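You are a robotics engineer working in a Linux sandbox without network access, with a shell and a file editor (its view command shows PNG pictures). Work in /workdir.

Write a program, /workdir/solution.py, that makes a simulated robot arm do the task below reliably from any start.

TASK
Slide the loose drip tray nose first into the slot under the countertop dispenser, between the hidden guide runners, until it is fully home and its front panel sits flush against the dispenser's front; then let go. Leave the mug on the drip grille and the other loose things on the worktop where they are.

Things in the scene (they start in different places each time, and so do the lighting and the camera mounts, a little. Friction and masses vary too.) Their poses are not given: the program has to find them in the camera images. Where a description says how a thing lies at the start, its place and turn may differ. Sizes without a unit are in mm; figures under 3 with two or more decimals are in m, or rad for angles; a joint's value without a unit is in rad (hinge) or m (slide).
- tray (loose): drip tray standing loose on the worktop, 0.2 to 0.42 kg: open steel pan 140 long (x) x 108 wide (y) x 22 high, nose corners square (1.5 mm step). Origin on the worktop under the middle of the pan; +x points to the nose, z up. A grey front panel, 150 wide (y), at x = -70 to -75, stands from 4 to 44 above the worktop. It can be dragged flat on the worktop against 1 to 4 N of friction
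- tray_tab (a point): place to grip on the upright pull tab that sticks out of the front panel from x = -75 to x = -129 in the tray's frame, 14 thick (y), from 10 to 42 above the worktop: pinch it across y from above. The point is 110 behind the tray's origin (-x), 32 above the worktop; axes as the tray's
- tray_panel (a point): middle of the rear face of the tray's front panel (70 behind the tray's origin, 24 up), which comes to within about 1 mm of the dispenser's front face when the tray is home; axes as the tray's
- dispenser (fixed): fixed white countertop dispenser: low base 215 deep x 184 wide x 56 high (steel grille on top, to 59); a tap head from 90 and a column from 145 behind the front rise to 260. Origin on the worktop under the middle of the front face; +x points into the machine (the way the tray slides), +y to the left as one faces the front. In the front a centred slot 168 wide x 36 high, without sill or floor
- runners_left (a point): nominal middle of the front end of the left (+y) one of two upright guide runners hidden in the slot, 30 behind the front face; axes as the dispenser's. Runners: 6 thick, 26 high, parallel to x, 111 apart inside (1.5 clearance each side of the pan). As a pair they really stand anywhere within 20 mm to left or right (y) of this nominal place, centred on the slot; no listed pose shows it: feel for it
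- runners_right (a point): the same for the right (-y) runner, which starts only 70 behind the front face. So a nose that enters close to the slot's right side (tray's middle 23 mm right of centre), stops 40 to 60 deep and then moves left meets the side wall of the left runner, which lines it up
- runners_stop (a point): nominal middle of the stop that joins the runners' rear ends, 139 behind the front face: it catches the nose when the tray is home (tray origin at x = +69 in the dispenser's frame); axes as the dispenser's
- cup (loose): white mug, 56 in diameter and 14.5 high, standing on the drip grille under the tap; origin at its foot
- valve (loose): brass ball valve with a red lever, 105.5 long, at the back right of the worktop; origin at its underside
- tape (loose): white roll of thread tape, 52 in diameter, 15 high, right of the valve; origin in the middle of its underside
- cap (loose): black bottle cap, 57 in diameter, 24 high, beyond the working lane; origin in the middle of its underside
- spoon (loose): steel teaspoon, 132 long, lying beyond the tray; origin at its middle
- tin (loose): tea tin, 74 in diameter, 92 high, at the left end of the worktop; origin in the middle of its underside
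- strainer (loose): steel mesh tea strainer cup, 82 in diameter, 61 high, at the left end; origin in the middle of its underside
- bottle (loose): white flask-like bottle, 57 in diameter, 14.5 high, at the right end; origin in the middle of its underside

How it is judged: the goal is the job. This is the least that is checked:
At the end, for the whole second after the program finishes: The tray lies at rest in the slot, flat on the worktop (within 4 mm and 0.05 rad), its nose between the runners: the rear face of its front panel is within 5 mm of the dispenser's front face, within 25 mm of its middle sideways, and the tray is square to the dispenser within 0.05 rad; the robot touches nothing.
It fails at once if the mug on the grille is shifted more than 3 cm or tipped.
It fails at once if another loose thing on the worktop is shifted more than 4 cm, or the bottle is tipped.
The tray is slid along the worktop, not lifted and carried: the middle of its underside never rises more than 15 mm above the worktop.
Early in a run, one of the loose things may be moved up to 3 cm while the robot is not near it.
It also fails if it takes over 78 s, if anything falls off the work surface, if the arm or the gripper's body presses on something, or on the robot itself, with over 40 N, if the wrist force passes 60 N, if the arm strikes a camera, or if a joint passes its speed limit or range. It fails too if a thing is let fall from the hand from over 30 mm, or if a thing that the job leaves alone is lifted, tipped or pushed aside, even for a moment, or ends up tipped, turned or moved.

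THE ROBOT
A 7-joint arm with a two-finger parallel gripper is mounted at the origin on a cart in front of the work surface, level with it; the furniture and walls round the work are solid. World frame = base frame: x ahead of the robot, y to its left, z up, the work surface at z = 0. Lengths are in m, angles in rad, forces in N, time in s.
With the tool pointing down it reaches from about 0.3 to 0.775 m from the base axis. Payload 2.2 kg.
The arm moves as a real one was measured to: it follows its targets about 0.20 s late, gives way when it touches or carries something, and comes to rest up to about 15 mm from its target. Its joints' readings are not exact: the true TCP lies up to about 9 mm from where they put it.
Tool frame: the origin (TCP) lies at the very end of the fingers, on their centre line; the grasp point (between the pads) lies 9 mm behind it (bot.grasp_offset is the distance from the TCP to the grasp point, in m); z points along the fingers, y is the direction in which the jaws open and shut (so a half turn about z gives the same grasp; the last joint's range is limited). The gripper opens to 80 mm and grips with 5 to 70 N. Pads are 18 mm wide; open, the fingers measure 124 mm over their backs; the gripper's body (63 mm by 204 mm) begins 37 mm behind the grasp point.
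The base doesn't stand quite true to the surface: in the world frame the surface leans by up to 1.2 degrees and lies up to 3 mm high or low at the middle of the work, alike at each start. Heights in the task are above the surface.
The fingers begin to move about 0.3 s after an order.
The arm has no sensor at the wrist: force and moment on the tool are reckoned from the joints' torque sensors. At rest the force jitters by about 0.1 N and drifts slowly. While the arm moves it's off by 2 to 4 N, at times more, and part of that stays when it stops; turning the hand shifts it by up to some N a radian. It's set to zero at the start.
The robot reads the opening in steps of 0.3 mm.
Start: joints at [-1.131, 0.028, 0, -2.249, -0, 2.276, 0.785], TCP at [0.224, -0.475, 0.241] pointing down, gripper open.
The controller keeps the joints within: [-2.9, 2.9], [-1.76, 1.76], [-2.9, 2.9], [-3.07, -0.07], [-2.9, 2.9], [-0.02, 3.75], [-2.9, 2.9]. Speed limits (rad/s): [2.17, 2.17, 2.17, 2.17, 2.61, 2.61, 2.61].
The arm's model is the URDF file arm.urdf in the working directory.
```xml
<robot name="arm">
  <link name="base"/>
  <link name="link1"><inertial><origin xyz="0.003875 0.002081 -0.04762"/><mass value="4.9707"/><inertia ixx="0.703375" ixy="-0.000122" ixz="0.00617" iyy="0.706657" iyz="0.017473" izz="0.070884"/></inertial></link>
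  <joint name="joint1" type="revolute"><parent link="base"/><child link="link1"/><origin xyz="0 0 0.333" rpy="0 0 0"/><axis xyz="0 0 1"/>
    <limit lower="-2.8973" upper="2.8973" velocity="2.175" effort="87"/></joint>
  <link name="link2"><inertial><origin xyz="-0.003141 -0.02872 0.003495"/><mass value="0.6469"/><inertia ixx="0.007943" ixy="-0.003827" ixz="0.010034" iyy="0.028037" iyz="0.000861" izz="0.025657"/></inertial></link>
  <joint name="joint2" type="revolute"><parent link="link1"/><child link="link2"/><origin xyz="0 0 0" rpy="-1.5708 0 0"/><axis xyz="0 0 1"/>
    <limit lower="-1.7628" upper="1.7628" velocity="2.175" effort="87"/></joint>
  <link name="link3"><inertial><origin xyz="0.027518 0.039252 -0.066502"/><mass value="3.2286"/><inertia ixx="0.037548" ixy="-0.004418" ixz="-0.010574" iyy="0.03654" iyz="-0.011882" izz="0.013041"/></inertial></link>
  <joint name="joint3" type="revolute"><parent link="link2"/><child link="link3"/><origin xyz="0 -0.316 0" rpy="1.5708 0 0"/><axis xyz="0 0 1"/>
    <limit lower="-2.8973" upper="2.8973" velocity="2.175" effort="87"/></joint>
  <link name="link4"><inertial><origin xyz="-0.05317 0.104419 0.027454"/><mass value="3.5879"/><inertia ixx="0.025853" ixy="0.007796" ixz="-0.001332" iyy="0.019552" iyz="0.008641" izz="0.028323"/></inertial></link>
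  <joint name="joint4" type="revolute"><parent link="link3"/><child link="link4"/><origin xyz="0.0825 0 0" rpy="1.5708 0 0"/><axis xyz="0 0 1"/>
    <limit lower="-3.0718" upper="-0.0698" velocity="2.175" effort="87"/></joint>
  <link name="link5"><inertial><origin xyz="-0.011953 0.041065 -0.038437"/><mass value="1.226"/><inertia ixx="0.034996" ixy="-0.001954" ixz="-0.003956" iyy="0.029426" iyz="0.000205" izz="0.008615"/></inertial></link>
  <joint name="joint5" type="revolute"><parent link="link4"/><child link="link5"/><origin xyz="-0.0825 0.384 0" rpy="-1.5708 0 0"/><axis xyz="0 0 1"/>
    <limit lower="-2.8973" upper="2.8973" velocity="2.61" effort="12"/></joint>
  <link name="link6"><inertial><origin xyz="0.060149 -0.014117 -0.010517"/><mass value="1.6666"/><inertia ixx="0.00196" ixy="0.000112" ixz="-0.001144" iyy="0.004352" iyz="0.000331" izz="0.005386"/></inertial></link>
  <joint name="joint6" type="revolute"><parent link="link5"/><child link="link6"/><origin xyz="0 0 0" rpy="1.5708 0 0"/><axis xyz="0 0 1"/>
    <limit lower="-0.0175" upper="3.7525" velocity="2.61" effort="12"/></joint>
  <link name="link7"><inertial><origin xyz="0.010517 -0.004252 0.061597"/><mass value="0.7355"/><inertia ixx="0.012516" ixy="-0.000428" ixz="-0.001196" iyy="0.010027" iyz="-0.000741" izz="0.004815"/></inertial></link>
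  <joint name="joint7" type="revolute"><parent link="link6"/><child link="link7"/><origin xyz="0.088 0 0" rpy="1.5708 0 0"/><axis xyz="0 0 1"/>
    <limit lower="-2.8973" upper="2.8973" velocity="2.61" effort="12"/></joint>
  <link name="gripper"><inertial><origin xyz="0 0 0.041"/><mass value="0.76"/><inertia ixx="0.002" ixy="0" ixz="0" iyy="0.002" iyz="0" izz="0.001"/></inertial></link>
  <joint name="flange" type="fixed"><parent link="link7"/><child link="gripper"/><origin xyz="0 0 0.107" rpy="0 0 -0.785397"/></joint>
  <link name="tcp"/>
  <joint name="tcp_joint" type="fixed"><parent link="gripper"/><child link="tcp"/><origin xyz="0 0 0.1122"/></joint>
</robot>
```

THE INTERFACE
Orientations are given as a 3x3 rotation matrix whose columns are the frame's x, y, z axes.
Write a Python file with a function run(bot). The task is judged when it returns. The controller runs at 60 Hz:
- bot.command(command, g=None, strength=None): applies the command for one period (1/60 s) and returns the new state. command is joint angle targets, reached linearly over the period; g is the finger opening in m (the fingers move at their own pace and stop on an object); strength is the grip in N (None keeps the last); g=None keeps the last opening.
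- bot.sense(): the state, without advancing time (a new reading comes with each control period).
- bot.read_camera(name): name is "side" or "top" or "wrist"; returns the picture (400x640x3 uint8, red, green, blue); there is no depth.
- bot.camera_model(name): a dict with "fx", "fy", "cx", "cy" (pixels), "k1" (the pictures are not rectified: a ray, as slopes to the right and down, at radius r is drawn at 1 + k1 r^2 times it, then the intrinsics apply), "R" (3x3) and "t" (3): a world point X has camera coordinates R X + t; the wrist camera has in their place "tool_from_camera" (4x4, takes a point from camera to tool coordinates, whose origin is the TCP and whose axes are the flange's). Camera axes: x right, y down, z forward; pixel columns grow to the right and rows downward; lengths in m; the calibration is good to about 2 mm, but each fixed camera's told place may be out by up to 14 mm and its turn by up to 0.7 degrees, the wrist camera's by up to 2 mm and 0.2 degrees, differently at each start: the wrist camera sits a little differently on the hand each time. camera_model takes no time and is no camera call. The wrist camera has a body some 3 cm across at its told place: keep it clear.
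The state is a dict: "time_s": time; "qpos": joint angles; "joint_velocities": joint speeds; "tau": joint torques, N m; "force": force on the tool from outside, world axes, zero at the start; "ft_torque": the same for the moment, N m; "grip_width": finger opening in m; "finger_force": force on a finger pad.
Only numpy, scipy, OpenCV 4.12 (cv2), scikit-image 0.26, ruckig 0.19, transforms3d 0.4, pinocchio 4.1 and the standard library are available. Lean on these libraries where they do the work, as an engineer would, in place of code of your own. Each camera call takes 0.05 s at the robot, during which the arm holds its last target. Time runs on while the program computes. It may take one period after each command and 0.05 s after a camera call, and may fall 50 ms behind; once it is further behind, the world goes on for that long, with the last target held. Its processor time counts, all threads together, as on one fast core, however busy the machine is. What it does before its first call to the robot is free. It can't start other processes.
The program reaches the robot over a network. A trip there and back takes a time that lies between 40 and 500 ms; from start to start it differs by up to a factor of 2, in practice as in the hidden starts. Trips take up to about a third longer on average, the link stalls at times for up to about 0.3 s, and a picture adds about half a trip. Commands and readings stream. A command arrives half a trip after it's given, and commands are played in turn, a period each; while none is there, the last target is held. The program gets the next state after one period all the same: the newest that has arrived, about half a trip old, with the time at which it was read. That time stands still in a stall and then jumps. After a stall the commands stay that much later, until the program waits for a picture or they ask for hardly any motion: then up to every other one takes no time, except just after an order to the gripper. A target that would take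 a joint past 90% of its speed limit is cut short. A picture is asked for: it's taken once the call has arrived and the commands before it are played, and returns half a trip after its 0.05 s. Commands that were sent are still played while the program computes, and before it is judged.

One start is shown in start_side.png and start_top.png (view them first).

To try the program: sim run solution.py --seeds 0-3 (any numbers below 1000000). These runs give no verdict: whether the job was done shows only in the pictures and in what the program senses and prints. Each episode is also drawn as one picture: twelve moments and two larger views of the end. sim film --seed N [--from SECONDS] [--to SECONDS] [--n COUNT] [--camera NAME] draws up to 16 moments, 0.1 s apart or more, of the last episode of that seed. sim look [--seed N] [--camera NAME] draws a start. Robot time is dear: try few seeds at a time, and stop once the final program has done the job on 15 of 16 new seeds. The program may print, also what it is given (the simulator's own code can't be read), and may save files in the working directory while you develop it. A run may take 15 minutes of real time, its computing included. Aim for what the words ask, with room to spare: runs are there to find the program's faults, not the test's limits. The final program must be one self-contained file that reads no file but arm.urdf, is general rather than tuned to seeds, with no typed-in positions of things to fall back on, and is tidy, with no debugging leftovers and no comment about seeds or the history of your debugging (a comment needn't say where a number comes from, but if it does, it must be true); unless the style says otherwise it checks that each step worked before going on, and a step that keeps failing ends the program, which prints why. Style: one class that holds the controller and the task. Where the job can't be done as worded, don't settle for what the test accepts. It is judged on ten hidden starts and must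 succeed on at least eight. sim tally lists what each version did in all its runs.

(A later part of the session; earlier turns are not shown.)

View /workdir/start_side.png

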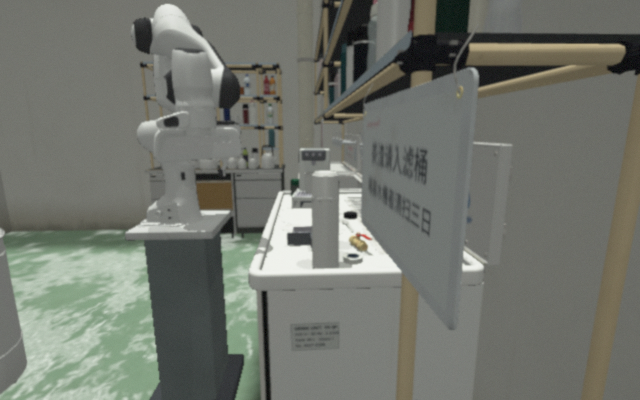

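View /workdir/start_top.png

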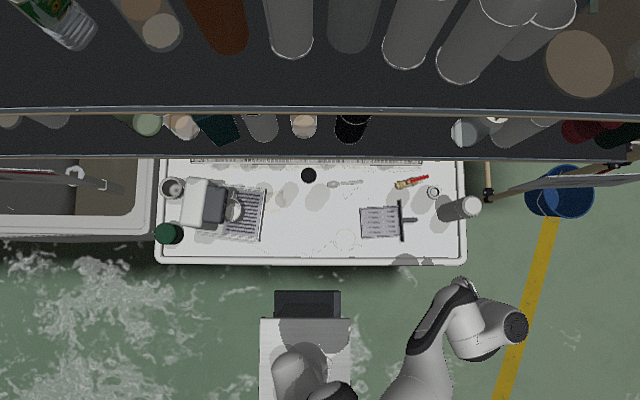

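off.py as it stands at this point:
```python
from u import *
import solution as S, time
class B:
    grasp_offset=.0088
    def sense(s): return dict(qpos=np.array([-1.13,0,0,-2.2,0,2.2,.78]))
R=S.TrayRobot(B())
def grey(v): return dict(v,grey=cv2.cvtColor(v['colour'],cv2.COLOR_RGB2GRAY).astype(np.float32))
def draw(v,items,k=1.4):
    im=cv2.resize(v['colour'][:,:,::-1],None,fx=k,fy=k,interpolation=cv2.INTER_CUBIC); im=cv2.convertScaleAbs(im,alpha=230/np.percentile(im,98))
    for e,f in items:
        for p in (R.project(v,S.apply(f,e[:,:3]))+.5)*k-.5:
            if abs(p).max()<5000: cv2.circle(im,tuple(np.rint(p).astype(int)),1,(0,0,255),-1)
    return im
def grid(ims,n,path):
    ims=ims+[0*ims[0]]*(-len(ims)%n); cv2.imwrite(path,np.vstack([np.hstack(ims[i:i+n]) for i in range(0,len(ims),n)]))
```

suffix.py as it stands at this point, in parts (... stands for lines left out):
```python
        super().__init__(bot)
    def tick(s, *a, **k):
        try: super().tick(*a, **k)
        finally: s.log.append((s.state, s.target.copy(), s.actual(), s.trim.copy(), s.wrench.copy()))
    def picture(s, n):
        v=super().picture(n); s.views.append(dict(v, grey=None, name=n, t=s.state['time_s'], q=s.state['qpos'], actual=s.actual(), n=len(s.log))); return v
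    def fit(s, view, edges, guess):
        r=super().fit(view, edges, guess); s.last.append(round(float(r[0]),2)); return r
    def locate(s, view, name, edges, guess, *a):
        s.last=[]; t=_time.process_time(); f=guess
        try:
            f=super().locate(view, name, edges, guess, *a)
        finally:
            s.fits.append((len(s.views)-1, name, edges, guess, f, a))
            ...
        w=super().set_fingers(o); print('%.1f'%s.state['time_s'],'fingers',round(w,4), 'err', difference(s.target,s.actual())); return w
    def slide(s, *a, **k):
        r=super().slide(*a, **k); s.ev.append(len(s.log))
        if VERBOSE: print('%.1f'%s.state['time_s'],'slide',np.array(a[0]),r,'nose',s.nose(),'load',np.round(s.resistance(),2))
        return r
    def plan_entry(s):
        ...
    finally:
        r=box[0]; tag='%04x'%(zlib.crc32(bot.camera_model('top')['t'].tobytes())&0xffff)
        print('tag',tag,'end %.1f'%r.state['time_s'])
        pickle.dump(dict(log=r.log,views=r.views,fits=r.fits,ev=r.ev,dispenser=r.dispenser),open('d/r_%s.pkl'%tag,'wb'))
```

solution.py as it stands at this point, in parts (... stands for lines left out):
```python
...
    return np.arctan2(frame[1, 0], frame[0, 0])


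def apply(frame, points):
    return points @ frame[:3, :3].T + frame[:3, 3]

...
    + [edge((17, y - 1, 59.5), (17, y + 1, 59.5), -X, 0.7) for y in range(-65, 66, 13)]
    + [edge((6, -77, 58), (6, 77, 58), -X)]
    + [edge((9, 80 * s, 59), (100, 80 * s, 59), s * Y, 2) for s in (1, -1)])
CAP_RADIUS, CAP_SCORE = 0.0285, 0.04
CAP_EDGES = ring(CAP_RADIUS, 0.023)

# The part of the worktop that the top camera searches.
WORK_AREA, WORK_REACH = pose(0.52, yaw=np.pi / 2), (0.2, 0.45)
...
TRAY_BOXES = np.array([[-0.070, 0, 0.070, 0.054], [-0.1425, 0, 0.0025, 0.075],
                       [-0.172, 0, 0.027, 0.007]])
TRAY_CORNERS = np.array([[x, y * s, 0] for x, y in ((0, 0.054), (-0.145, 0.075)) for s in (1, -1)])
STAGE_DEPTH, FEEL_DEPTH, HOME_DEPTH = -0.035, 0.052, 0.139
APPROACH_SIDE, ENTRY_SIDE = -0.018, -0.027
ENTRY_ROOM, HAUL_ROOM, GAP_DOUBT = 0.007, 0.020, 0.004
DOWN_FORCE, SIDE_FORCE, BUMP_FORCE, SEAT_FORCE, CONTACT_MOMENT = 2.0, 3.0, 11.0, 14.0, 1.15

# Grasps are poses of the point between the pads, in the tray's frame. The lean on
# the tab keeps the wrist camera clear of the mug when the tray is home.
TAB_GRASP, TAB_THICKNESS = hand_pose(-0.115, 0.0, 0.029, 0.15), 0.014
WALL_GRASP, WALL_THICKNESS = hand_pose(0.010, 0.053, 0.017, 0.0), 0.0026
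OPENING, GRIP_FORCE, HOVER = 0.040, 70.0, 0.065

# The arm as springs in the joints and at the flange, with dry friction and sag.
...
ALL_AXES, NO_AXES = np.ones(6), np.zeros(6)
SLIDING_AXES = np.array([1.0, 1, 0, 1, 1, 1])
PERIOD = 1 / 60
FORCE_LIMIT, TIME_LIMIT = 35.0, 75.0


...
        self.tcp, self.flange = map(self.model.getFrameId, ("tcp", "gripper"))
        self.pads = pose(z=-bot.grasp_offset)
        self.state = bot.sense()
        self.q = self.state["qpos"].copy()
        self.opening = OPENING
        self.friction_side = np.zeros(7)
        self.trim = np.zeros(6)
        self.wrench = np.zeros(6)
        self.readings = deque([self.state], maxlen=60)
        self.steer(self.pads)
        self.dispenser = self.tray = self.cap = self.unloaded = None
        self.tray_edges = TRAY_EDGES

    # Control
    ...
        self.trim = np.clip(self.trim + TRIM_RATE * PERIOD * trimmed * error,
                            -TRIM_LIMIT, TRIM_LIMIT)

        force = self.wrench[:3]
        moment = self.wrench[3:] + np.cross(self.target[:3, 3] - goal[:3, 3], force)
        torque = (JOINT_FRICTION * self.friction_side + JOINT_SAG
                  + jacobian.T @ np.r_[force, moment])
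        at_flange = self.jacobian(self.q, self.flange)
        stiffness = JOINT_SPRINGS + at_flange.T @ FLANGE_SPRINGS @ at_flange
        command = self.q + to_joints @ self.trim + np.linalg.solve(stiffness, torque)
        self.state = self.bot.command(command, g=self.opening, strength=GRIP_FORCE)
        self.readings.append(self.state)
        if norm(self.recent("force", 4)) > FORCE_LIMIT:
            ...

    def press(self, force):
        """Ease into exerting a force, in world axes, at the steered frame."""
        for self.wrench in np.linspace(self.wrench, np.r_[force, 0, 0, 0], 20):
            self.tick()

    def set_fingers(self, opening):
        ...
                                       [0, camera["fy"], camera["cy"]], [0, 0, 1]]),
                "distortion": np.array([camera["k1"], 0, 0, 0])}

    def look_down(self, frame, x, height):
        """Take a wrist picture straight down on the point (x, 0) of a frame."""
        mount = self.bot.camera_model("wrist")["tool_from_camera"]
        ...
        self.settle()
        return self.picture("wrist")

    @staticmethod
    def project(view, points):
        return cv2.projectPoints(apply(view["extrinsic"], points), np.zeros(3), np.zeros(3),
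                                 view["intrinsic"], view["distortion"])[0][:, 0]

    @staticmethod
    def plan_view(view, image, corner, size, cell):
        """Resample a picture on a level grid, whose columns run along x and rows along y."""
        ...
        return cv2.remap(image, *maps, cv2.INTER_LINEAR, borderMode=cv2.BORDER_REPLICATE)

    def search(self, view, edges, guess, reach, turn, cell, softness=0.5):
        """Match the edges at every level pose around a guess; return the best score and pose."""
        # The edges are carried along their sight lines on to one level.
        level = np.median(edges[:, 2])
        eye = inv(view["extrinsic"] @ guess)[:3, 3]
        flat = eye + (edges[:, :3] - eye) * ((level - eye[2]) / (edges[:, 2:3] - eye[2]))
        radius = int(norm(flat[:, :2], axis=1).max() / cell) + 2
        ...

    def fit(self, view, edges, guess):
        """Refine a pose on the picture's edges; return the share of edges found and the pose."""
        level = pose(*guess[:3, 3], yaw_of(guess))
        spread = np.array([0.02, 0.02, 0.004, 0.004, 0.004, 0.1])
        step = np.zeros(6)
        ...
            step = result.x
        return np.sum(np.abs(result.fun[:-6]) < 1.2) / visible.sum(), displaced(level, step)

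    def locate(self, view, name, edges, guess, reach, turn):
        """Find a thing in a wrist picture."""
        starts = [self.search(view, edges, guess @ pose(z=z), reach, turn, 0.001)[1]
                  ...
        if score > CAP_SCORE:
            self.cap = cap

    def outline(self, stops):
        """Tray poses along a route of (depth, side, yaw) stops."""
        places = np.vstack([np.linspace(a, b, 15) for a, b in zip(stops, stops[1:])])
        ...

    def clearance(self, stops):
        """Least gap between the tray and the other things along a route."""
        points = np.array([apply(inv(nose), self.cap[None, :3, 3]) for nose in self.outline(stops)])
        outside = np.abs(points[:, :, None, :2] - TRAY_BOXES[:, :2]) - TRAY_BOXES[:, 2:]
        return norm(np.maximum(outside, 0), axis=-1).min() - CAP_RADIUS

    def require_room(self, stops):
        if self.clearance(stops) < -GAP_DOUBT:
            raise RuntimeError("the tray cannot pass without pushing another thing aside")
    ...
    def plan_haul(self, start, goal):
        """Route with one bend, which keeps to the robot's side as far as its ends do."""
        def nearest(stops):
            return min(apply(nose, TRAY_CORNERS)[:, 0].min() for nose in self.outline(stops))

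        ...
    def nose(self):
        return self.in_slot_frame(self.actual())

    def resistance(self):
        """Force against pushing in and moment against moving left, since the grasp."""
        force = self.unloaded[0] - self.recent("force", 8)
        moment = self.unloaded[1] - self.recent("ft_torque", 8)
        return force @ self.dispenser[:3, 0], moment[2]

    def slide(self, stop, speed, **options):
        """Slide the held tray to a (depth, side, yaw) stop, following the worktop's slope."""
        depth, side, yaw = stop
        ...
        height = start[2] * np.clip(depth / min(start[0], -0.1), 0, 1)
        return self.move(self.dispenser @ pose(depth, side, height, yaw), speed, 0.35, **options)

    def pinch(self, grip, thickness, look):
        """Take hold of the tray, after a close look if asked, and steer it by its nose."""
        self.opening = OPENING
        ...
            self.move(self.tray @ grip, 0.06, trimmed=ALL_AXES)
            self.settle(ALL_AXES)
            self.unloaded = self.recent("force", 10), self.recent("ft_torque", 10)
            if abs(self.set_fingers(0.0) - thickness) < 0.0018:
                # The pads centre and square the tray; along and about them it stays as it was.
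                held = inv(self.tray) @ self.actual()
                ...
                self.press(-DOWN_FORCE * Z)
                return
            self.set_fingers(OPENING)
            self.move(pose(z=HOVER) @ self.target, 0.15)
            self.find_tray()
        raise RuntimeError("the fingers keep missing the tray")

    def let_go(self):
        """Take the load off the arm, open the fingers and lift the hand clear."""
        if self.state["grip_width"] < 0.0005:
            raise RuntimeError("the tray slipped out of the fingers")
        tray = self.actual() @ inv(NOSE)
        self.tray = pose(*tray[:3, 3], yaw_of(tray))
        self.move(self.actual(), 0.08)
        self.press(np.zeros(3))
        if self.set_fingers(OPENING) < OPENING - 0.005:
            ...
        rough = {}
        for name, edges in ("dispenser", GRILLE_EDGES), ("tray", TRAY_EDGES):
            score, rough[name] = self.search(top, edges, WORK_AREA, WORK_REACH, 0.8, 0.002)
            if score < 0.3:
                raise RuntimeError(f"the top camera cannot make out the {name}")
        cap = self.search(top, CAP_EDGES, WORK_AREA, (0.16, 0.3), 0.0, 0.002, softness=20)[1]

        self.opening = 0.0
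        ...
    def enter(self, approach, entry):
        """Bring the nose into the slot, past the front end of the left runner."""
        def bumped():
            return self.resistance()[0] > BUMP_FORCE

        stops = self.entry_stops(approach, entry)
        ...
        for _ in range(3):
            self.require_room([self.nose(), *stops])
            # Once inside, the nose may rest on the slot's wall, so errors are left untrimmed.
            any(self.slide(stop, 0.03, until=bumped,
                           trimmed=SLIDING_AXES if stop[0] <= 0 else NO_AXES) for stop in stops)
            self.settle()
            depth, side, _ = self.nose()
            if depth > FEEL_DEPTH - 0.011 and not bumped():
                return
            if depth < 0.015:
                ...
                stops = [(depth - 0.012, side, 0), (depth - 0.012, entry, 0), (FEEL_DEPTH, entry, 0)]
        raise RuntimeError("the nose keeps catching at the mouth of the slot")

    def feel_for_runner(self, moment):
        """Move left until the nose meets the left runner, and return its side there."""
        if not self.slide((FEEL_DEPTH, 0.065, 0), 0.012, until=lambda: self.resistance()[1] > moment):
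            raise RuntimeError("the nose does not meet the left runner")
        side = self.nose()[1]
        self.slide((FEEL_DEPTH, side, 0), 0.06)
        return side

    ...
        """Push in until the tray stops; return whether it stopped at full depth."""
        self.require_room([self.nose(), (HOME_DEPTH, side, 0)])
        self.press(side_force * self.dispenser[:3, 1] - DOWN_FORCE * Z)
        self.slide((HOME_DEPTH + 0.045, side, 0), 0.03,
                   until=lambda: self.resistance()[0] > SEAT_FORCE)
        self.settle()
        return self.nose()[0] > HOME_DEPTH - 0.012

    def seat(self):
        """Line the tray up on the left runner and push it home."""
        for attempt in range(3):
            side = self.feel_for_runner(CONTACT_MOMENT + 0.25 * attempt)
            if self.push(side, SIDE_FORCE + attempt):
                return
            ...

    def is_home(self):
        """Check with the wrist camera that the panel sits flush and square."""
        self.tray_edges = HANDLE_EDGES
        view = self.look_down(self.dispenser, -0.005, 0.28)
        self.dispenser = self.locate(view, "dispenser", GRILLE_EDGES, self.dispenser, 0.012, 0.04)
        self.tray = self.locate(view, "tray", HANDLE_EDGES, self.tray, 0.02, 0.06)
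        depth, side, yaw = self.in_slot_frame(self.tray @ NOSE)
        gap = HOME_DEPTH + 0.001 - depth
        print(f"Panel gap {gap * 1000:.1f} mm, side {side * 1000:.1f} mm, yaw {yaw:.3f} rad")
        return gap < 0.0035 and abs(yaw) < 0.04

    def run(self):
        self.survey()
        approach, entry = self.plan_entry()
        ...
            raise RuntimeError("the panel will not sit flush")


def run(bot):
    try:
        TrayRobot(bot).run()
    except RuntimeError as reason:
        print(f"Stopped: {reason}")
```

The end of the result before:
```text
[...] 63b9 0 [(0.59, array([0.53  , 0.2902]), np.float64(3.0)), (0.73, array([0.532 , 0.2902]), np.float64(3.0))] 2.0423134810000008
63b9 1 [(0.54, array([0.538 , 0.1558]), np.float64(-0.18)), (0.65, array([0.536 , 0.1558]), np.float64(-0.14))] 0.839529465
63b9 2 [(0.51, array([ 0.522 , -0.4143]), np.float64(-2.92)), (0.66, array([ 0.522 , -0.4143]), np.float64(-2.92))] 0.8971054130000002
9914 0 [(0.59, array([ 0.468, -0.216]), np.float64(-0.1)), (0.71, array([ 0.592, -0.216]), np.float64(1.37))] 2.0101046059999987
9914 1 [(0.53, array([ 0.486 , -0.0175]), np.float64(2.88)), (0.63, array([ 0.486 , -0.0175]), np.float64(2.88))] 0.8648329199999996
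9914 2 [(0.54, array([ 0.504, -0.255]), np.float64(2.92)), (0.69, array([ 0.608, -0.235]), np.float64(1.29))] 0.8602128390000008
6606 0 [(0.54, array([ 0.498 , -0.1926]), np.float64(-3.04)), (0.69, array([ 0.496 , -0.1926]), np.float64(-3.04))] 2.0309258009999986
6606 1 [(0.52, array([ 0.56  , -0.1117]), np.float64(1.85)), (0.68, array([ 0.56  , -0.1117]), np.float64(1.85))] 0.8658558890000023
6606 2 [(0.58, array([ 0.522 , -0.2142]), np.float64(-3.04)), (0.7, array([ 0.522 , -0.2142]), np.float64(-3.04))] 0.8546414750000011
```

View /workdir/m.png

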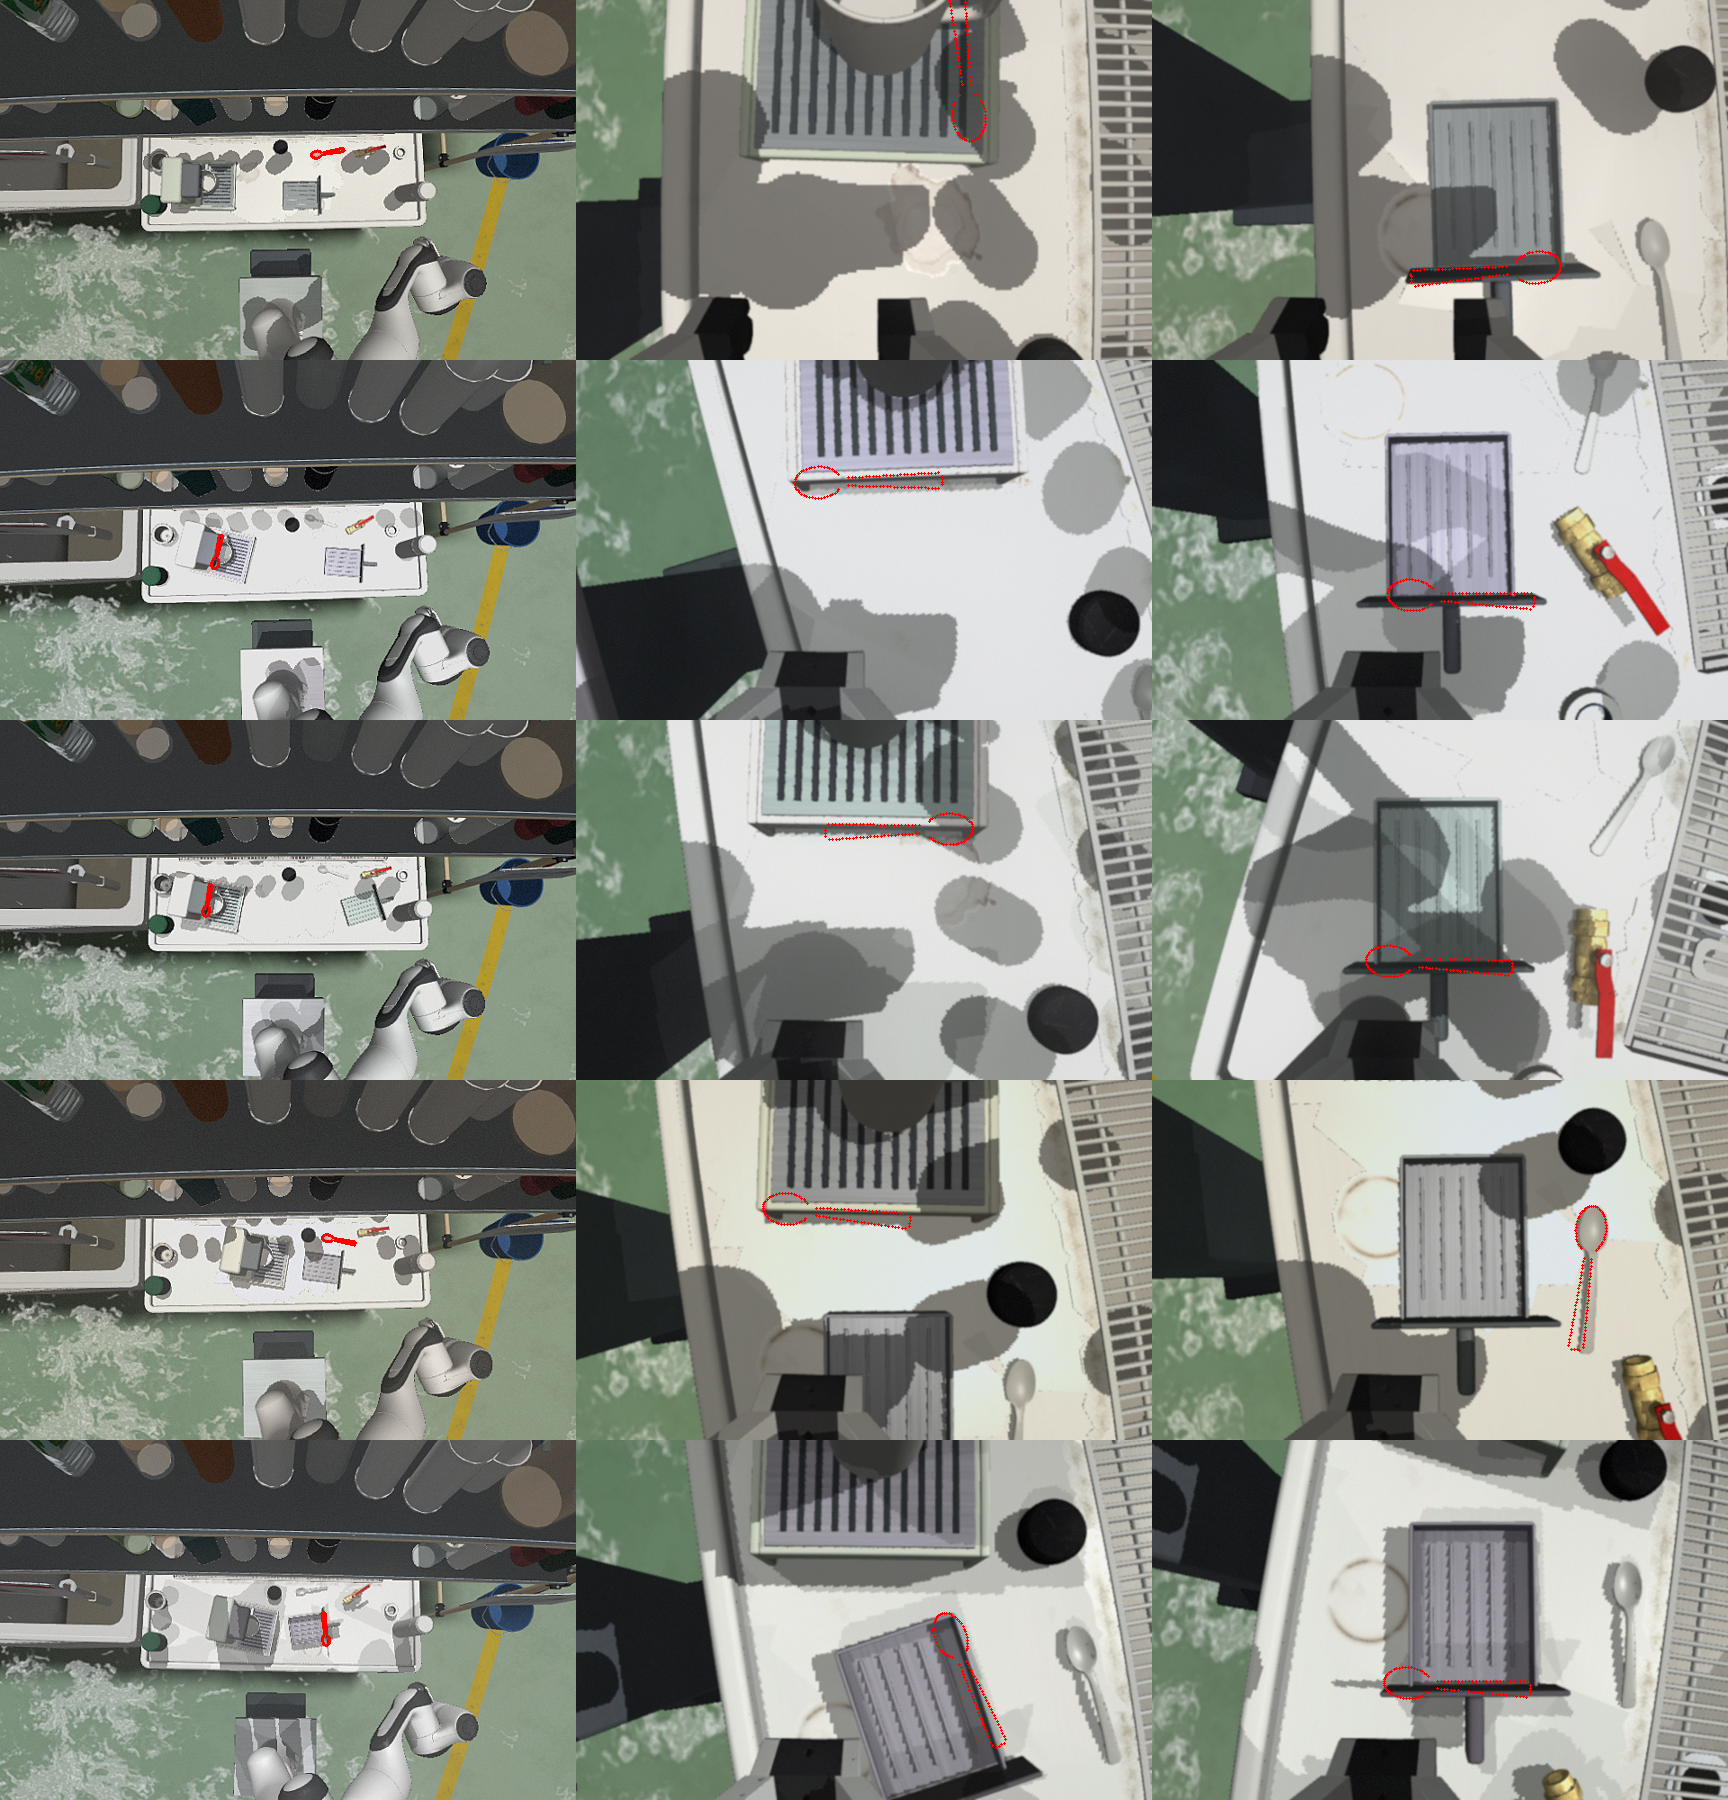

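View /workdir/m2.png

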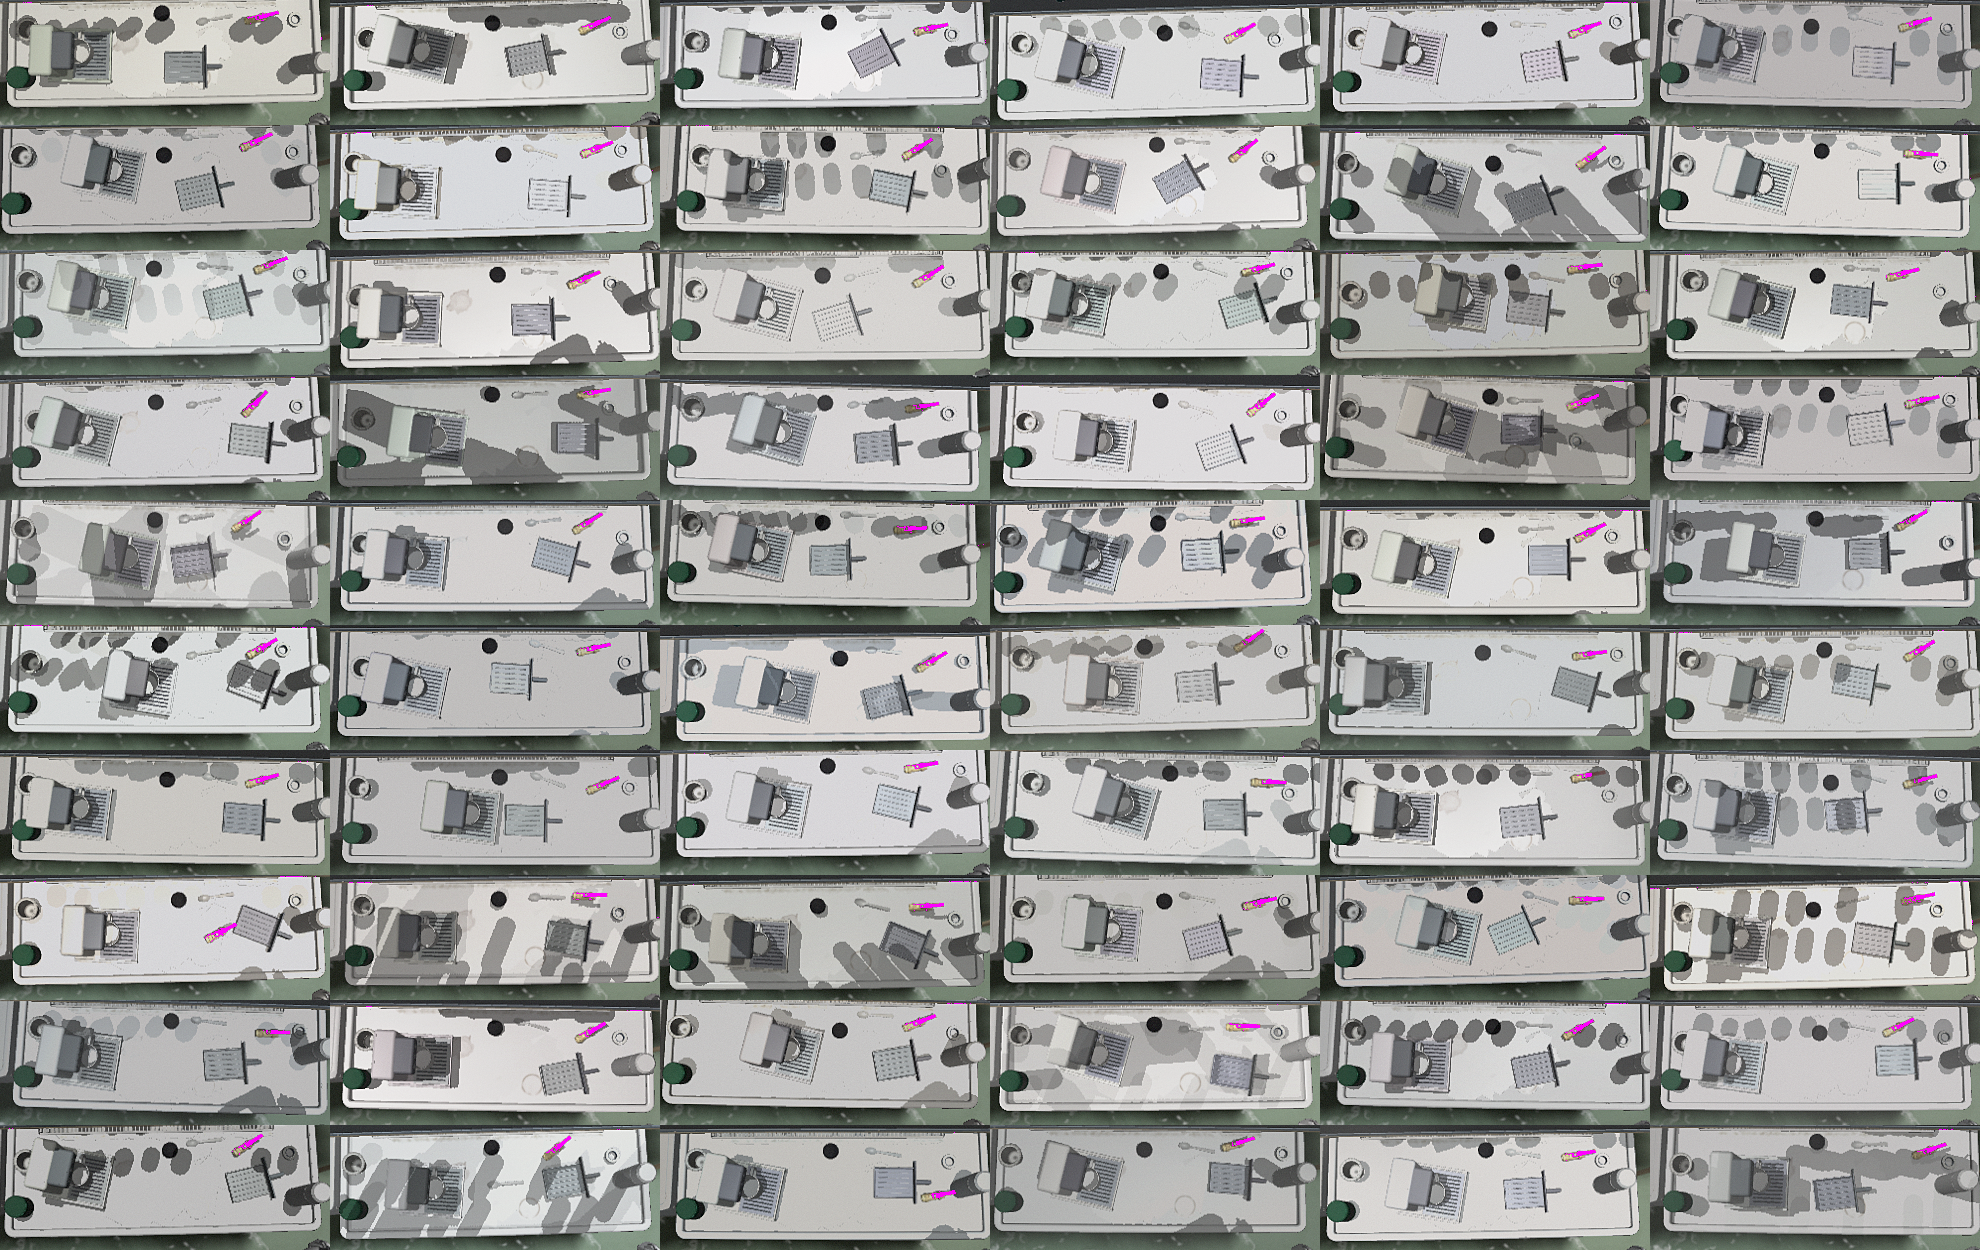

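```bash
cd /workdir && python3 - <<'E'
s=open('solution.py').read()
def rep(a,b):
    global s
    assert s.count(a)==1,(a,s.count(a)); s=s.replace(a,b)
def between(a,b,new):
    global s
    i=s.index(a); j=s.index(b,i); s=s[:i]+new+s[j:]
between('    def look_down(','    @staticmethod\n    def project','')
between('    def locate(','    def outline(','''    def locate(self, view, edges, guess, reach, turn):
        """Level pose of a thing in a wrist picture, or None."""
        starts = [self.search(view, edges, guess @ pose(z=z), reach, turn, 0.001)[1]
                  for z in (-0.007, 0.0, 0.007)]
        share, frame = max((self.fit(view, edges, start) for start in starts), key=lambda f: f[0])
        return levelled(frame) if share > FIT_SHARE else None

    def look(self, hand, name, edges, guess, reach, turn):
        """Locate a thing from this hand pose or just beside it; return its pose and the picture."""
        for shift in (0.0, -0.02):
            self.move(pose(shift) @ hand, 0.3, 1.3)
            self.settle()
            view = self.picture("wrist")
            frame = self.locate(view, edges, guess, reach, turn)
            if frame is not None:
                return frame, view
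        raise RuntimeError(f"the wrist camera cannot make out the {name}")

    def overhead(self, thing, ahead, height):
        """Hand pose from which the wrist camera looks straight down, ahead of a thing's origin.

        The hand takes the slot's heading, which keeps the wrist away from the shelves.
        """
        spot = (thing @ pose(ahead, 0, height))[:3, 3]
        camera = pose(*spot, yaw_of(self.dispenser) - np.pi / 2) @ np.diag([1.0, -1, -1, 1])
        return camera @ inv(self.bot.camera_model("wrist")["tool_from_camera"]) @ self.pads

    # Keeping clear of the other things

    def note_obstacles(self, view):
        """Update the cap's place, and add the places that show the valve's brass and red."""
        score, cap = self.search(view, CAP_EDGES, self.cap, 0.06, 0.0, 0.001, CAP_SOFTNESS)
        if score > CAP_SCORE:
            self.cap = cap
        hue, saturation, value = cv2.split(cv2.cvtColor(view["colour"], cv2.COLOR_RGB2HSV))
        warm = ((hue < 35) | (hue > 170)) & (saturation > 110) & (value > 40)
        warm = cv2.morphologyEx(warm.astype(np.float32), cv2.MORPH_OPEN, np.ones((7, 7)))
        warm = np.pad(warm[1:-1, 1:-1], 1)
        corner, cell = np.r_[inv(view["extrinsic"])[:2, 3] - 0.24, VALVE_HEIGHT], 0.006
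        rows, columns = np.nonzero(self.plan_view(view, warm, corner, (80, 80), cell) > 0.5)
        self.valve = np.vstack([self.valve, corner + cell * np.c_[columns, rows, 0 * rows]])

''')
between('    def outline(','    def require_room','''    def noses_along(self, stops):
        """Poses of the nose along a route of (depth, side, yaw) stops."""
        places = np.vstack([np.linspace(a, b, 20) for a, b in zip(stops, stops[1:])])
        return [self.dispenser @ pose(depth, side, 0, yaw) for depth, side, yaw in places]

    def clearance(self, stops):
        """Least gap from the tray to the cap and the valve along a route; negative on overlap."""
        things = np.vstack([self.cap[:3, 3], self.valve])
        radii = np.r_[CAP_RADIUS, np.zeros(len(self.valve))]
        points = np.array([apply(inv(nose), things) for nose in self.noses_along(stops)])
        beyond = np.abs(points[:, :, None, :2] - TRAY_BOXES[:, :2]) - TRAY_BOXES[:, 2:]
        gaps = norm(np.maximum(beyond, 0), axis=-1) + np.minimum(beyond.max(axis=-1), 0)
        return (gaps - radii[:, None]).min()

''')
rep("self.outline(stops)","self.noses_along(stops)")
between('    def resistance(','    def slide(','''    def resistance(self):
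        """Force against pushing the tray in, counted from before the grasp."""
        return (self.unloaded_force - self.recent("force", 8)) @ self.dispenser[:3, 0]

''')
between('    def pinch(','            if abs(self.set_fingers(0.0)','''    def pinch(self, grip, thickness, edges=None):
        """Take hold of the tray and steer it by its nose. Given edges, take a close look first."""
        for attempt in range(2):
            if attempt and edges is None:
                self.find_tray()
            self.opening = OPENING
            hover = self.tray @ pose(z=HOVER) @ grip
            if edges is not None:
                self.tray, _ = self.look(hover, "tray", edges, self.tray, 0.02, 0.06)
            self.move(self.tray @ pose(z=0.035) @ grip, 0.2, 1.0)
            self.move(self.tray @ grip, 0.04, trimmed=ALL_AXES)
            self.settle(ALL_AXES)
            self.unloaded_force = self.recent("force", 10)
''')
rep('''            self.move(pose(z=HOVER) @ self.target, 0.15)
            self.find_tray()
''','''            self.move(hover, 0.15)
''')
rep('''            hover = self.tray @ pose(z=HOVER) @ grip
            if edges is not None:
                self.tray, _ = self.look(hover, "tray", edges, self.tray, 0.02, 0.06)
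''','''            hover = self.tray @ pose(z=HOVER) @ grip
            if edges is None:
                self.move(hover, 0.25, 1.0)
            else:
                self.tray, _ = self.look(hover, "tray", edges, self.tray, 0.02, 0.06)
''')
rep("self.move(self.tray @ pose(z=0.035) @ grip, 0.2, 1.0)","self.move(self.tray @ pose(z=0.035) @ grip, 0.1)")
rep('''        tray = self.actual() @ inv(NOSE)
        self.tray = pose(*tray[:3, 3], yaw_of(tray))
''','''        self.tray = levelled(self.actual() @ inv(NOSE))
''')
rep("level = pose(*guess[:3, 3], yaw_of(guess))","level = levelled(guess)")
rep('''def apply(''','''def levelled(frame):
    return pose(*frame[:3, 3], yaw_of(frame))


def apply(''')
between('        cap = self.search(top','    def haul(','''        cap = self.search(top, CAP_EDGES, WORK_AREA, (0.16, 0.3), 0.0, 0.002, CAP_SOFTNESS)[1]

        # Shut fingers hide least of the worktop beside the lane.
        self.opening = 0.0
        self.dispenser = rough["dispenser"]
        self.dispenser, view = self.look(self.overhead(self.dispenser, -0.05, 0.34), "dispenser",
                                         GRILLE_EDGES, self.dispenser, 0.06, 0.08)
        correction = pose(*(self.dispenser - rough["dispenser"])[:3, 3])
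        self.tray, self.cap = correction @ rough["tray"], correction @ cap
        self.note_obstacles(self.find_tray())
        self.note_obstacles(view)

    def find_tray(self):
        """Locate the tray from above the bottle's height, and return the picture."""
        self.opening = WIDE_OPEN
        self.tray, view = self.look(self.overhead(self.tray, -0.02, 0.36), "tray",
                                    TRAY_EDGES, self.tray, 0.065, 0.25)
        return view

''')
rep("self.resistance()[0] > BUMP_FORCE","self.resistance() > BUMP_FORCE")
rep('''            any(self.slide(stop, 0.03, until=bumped,
                           trimmed=SLIDING_AXES if stop[0] <= 0 else NO_AXES) for stop in stops)
''','''            for stop in stops:
                trimmed = SLIDING_AXES if stop[0] <= 0 else NO_AXES
                if self.slide(stop, 0.03, trimmed=trimmed, until=bumped):
                    break
''')
between('    def feel_for_runner','        side = self.nose()[1]\n        self.slide((FEEL','''    def feel_for_runner(self, turn):
        """Move left until the runner holds the nose back and turns the tray; return its side."""
        if not self.slide((FEEL_DEPTH, 0.065, 0), 0.012, until=lambda: self.nose()[2] < -turn):
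            raise RuntimeError("the nose does not meet the left runner")
''')
rep('''        self.slide((HOME_DEPTH + 0.045, side, 0), 0.03,
                   until=lambda: self.resistance()[0] > SEAT_FORCE)
''','''        self.slide((HOME_DEPTH + 0.04, side, 0), 0.03, until=lambda: self.resistance() > SEAT_FORCE)
''')
rep("CONTACT_MOMENT + 0.25 * attempt","CONTACT_TURN + 0.015 * attempt")
between('        self.tray_edges = HANDLE_EDGES','        depth, side, yaw = self.in_slot_frame(self.tray','''        self.tray, view = self.look(self.overhead(self.dispenser, -0.005, 0.28), "tray's panel",
                                    HANDLE_EDGES, self.tray, 0.02, 0.06)
        dispenser = self.locate(view, GRILLE_EDGES, self.dispenser, 0.012, 0.04)
        if dispenser is not None:
            self.dispenser = dispenser
''')
between('    def run(self):','def run(bot)','''    def do_task(self):
        self.survey()
        approach, entry = self.plan_entry()
        self.require_room(self.entry_stops(approach, entry))
        if self.in_slot_frame(self.tray @ NOSE)[0] < STAGE_DEPTH - 0.025:
            self.haul(np.array([STAGE_DEPTH, approach, 0]))
        self.pinch(TAB_GRASP, TAB_THICKNESS, TRAY_EDGES)
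        self.enter(approach, entry)
        self.seat()
        self.let_go()
        if self.is_home():
            return
        self.pinch(TAB_GRASP, TAB_THICKNESS, HANDLE_EDGES)
        self.push(self.nose()[1], 0.0)
        self.let_go()
        if not self.is_home():
            raise RuntimeError("the panel will not sit flush")

    def run(self):
        try:
            self.do_task()
        except RuntimeError as reason:
            print(f"Stopped: {reason}")
            self.go_slack()


''')
s=s[:s.index('def run(bot)')]+'def run(bot):\n    TrayRobot(bot).run()\n'
rep('''    # Vision
''','''    def go_slack(self):
        """Stop pressing on anything and open the fingers."""
        for command in np.linspace(self.command, self.state["qpos"], 45):
            self.bot.command(command, g=OPENING)

    # Vision
''')
rep('''        command = self.q + to_joints @ self.trim + np.linalg.solve(stiffness, torque)
        self.state = self.bot.command(command,''','''        self.command = self.q + to_joints @ self.trim + np.linalg.solve(stiffness, torque)
        self.state = self.bot.command(self.command,''')
rep('self.q = self.state["qpos"].copy()','self.q = self.command = self.state["qpos"].copy()')
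rep('''self.dispenser = self.tray = self.cap = self.unloaded = None
        self.tray_edges = TRAY_EDGES''','''self.dispenser = self.tray = self.cap = self.unloaded_force = None
        self.valve = np.empty((0, 3))''')
rep('''CAP_RADIUS, CAP_SCORE = 0.0285, 0.04
CAP_EDGES = ring(CAP_RADIUS, 0.023)
''','''CAP_RADIUS, VALVE_HEIGHT = 0.0285, 0.025
CAP_EDGES = ring(CAP_RADIUS, 0.023)

# Matching. The cap is told from round shadows by its contrast, hence its high softness.
ROUGH_SCORE, FIT_SHARE = 0.3, 0.4
CAP_SCORE, CAP_SOFTNESS = 0.04, 20.0
''')
rep("if score < 0.3:","if score < ROUGH_SCORE:")
rep('''        """Match the edges at every level pose around a guess; return the best score and pose."""''','''        """Match the edges at every level pose around a guess; return the best score and pose.

        Edges much stronger than `softness` all count alike.
        """''')
rep("-0.035, 0.052, 0.139","-0.035, 0.055, 0.139")
rep("FEEL_DEPTH - 0.011","FEEL_DEPTH - 0.013")
rep("DOWN_FORCE, SIDE_FORCE, BUMP_FORCE, SEAT_FORCE, CONTACT_MOMENT = 2.0, 3.0, 11.0, 14.0, 1.15","DOWN_FORCE, SIDE_FORCE, BUMP_FORCE, SEAT_FORCE = 2.0, 3.0, 11.0, 14.0\nCONTACT_TURN = 0.035")
rep("OPENING, GRIP_FORCE, HOVER = 0.040, 70.0, 0.065","OPENING, WIDE_OPEN, GRIP_FORCE, HOVER = 0.040, 0.080, 70.0, 0.065")
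rep("FORCE_LIMIT, TIME_LIMIT = 35.0, 75.0","FORCE_LIMIT, TIME_LIMIT = 40.0, 75.5")
rep('''        for self.wrench in np.linspace(self.wrench, np.r_[force, 0, 0, 0], 20):
            self.tick()''','''        for partial in np.linspace(self.pressing, force, 20):
            self.pressing = partial
            self.tick()''')
rep("self.wrench = np.zeros(6)","self.pressing = np.zeros(3)")
rep('''        force = self.wrench[:3]
        moment = self.wrench[3:] + np.cross(self.target[:3, 3] - goal[:3, 3], force)
''','''        moment = np.cross(self.target[:3, 3] - goal[:3, 3], self.pressing)
''')
rep("np.r_[force, moment]","np.r_[self.pressing, moment]")
open('solution.py','w').write(s)
s=open('suffix.py').read()
rep("s.wrench.copy()","s.pressing.copy()")
rep("def locate(s, view, name, edges, guess, *a):","def locate(s, view, edges, guess, *a):\n        name=len(edges)")
rep("f=super().locate(view, name, edges, guess, *a)","r=super().locate(view, edges, guess, *a); f=guess if r is None else r")
rep("        return f\n","        return r\n")
rep("'cap',","'valve',len(s.valve),'cap',")
rep("if VERBOSE: print","if VERBOSE or r: print")
open('suffix.py','w').write(s)
E
python3 - <<'E'
from off import *
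for t in ['4803','ae7e','63b9','9914','6606']:
    o=pickle.load(open('d/r_%s.pkl'%t,'rb'))
    for i in range(1,len(o['views'])):
        R.cap=S.pose(.63,0);R.valve=np.empty((0,3));R.note_obstacles(grey(o['views'][i]))
        if len(R.valve):print(t,i,len(R.valve),R.valve.min(0),R.valve.max(0))
E
cat solution.py suffix.py > dev.py && sim run dev.py --seeds 7,31,38,43; sim tally | tail -2
```

```text
4803 3 13 [ 0.2981 -0.1765  0.025 ] [ 0.3281 -0.1585  0.025 ]
ae7e 2 31 [ 0.6229 -0.3884  0.025 ] [ 0.6649 -0.3224  0.025 ]
63b9 2 32 [ 0.652  -0.4483  0.025 ] [ 0.682  -0.3763  0.025 ]
9914 2 43 [ 0.626 -0.383  0.025] [ 0.662 -0.311  0.025]
9914 3 23 [ 0.6271 -0.3521  0.025 ] [ 0.6451 -0.3041  0.025 ]
6606 2 2 [ 0.6245 -0.2902  0.025 ] [ 0.6305 -0.2902  0.025 ]
seed 7: stopped at 8.29 s: the program stopped with an error, or used up its computing time (8.29 s, 1.67 s of it while the program computed)
  peaks (forces smoothed over 0.04 s; joint_speed as a share of its limit): {'wrist_N': 1.28, 'joint_speed': 0.4}
  printed:
    Traceback (most recent call last):
      File "/workdir/dev.py", line 666, in run
        try: _run(bot)
             ~~~~^^^^^
      File "/workdir/dev.py", line 621, in run
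        TrayRobot(bot).run()
        ~~~~~~~~~~~~~~~~~~^^
      File "/workdir/dev.py", line 614, in run
        self.do_task()
        ~~~~~~~~~~~~^^
      File "/workdir/dev.py", line 599, in do_task
        self.haul(np.array([STAGE_DEPTH, approach, 0]))
        ~~~~~~~~~^^^^^^^^^^^^^^^^^^^^^^^^^^^^^^^^^^^^^^
      File "/workdir/dev.py", line 521, in haul
        self.pinch(WALL_GRASP, WALL_THICKNESS, look=False)
        ~~~~~~~~~~^^^^^^^^^^^^^^^^^^^^^^^^^^^^^^^^^^^^^^^^
    TypeError: TrayRobot.pinch() got an unexpected keyword argument 'look'
    4.9 351 [1.0, 1.0, 0.84] [0.5274 0.0443 0.0014] -0.209 d [ 0.0034 -0.0057  0.0014 -0.0092] cpu 0.33
    7.5 213 [0.95, 0.92, 0.93] [ 0.4601 -0.1652  0.0005] 0.212 d [-0.0193 -0.0175 -0.0009  0.0121] cpu 0.70
    entry [0.009 0.009] valve 4 cap [-0.0628 -0.0941] clear 0.007 start [-0.155   0.0509  0.4213]
    tag 87f3 end 7.5
seed 31: stopped at 8.31 s: the program stopped with an error, or used up its computing time (8.31 s, 1.56 s of it while the program computed)
  peaks (forces smoothed over 0.04 s; joint_speed as a share of its limit): {'wrist_N': 1.16, 'joint_speed': 0.44}
  printed:
    Traceback (most recent call last):
      File "/workdir/dev.py", line 666, in run
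        try: _run(bot)
             ~~~~^^^^^
      File "/workdir/dev.py", line 621, in run
        TrayRobot(bot).run()
        ~~~~~~~~~~~~~~~~~~^^
      File "/workdir/dev.py", line 614, in run
        self.do_task()
        ~~~~~~~~~~~~^^
      File "/workdir/dev.py", line 599, in do_task
        self.haul(np.array([STAGE_DEPTH, approach, 0]))
        ~~~~~~~~~^^^^^^^^^^^^^^^^^^^^^^^^^^^^^^^^^^^^^^
      File "/workdir/dev.py", line 521, in haul
        self.pinch(WALL_GRASP, WALL_THICKNESS, look=False)
        ~~~~~~~~~~^^^^^^^^^^^^^^^^^^^^^^^^^^^^^^^^^^^^^^^^
    TypeError: TrayRobot.pinch() got an unexpected keyword argument 'look'
    4.8 351 [0.89, 0.91, 0.9] [ 0.5041 -0.061   0.0003] -0.151 d [-0.0099 -0.009   0.0003  0.0093] cpu 0.33
    7.7 213 [0.63, 0.62, 0.95] [ 0.4995 -0.3305  0.0004] -0.354 d [-0.0186 -0.0055  0.0001  0.006 ] cpu 0.74
    entry [-0.018 -0.027] valve 47 cap [ 0.0734 -0.1436] clear 0.037 start [-0.1985 -0.05   -0.2033]
    tag 54ca end 7.7
seed 38: ran (37.35 s, 1.96 s of it while the program computed)
  peaks (forces smoothed over 0.04 s; joint_speed as a share of its limit): {'wrist_N': 16.56, 'joint_speed': 0.42}
  printed:
    4.5 351 [0.81, 0.99, 0.79] [ 0.4987 -0.0213  0.0023] -0.112 d [-0.0173 -0.0193  0.0023  0.0083] cpu 0.33
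    6.6 213 [0.88, 0.86, 0.91] [ 0.5178 -0.1295 -0.0013] -0.027 d [ 0.035  -0.0202 -0.0036  0.0128] cpu 0.71
    entry [-0.018 -0.027] valve 0 cap [ 0.0113 -0.1456] clear 0.036 start [-0.0357 -0.0251  0.0845]
    9.8 213 [0.67, 0.69, 0.88] [ 0.5213 -0.1217  0.0039] -0.026 d [0.0035 0.0078 0.0052 0.0017] cpu 0.21
    14.0 fingers 0.0137 err [-0.0012  0.0006 -0.0015  0.0003  0.0018 -0.0009]
    15.2 slide [-0.0274 -0.018   0.    ] False nose [-0.0269 -0.0294  0.0345] load -1.96
    16.7 slide [ 0.    -0.018  0.   ] False nose [-0.0071 -0.0185  0.0087] load 0.79
    17.9 slide [ 0.018 -0.027  0.   ] False nose [ 0.0051 -0.0205  0.006 ] load 0.71
    19.8 slide [ 0.055 -0.027  0.   ] False nose [ 0.0446 -0.0268  0.0053] load 2.44
    23.6 slide [0.055 0.065 0.   ] True nose [ 0.052  -0.0136 -0.0351] load 0.4
    24.6 slide [ 0.055  -0.0136  0.    ] False nose [ 0.0528 -0.0135 -0.0202] load -1.57
    29.6 slide [ 0.179  -0.0136  0.    ] True nose [ 0.1461 -0.0144  0.0122] load 14.13
    at release [ 0.1461 -0.0145  0.0115] 16.0
    32.5 fingers 0.0401 err [ 0.0006  0.001  -0.0006  0.0009  0.0025 -0.0111]
    35.6 124 [0.88, 0.88, 0.9] [0.5226 0.0476 0.005 ] -0.102 d [ 0.0002 -0.005   0.0044 -0.0023] cpu 0.17
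    35.6 351 [0.99, 0.99, 0.99] [ 0.4988 -0.0188  0.0027] -0.109 d [0.     0.0025 0.0004 0.0031] cpu 0.19
    Panel gap 1.4 mm, side -16.1 mm, yaw 0.006 rad
    tag 4e6c end 35.6
seed 43: ran (11.61 s, 2.1 s of it while the program computed)
  peaks (forces smoothed over 0.04 s; joint_speed as a share of its limit): {'wrist_N': 1.18, 'joint_speed': 0.4}
  printed:
    5.2 351 [1.0, 1.0, 0.86] [0.5022 0.0803 0.0015] -0.059 d [-0.0038 -0.0097  0.0015 -0.0195] cpu 0.31
    8.6 213 [0.95, 0.95, 0.95] [ 0.5306 -0.3202 -0.0003] -0.397 d [ 0.0083  0.0175 -0.0018 -0.0375] cpu 0.73
    entry [-0.018 -0.024] valve 42 cap [-0.1341 -0.1362] clear 0.009 start [-0.332  -0.0753 -0.338 ]
    Stopped: the tray cannot pass without pushing another thing aside
    tag 02aa end 8.6
seed 7 drawn, picture: /workdir/pics/film_13_7.png
seed 31 drawn, picture: /workdir/pics/film_13_31.png
seed 38 drawn, picture: /workdir/pics/film_13_38.png
seed 43 drawn, picture: /workdir/pics/film_13_43.png
4 run
version 5, dev.py: 4 runs, on seeds 7,31,38,43; peak wrist force 17 N, highest fall 0 mm, largest shift of a thing to be left alone 0 mm
The program as it stands hasn't run.
```

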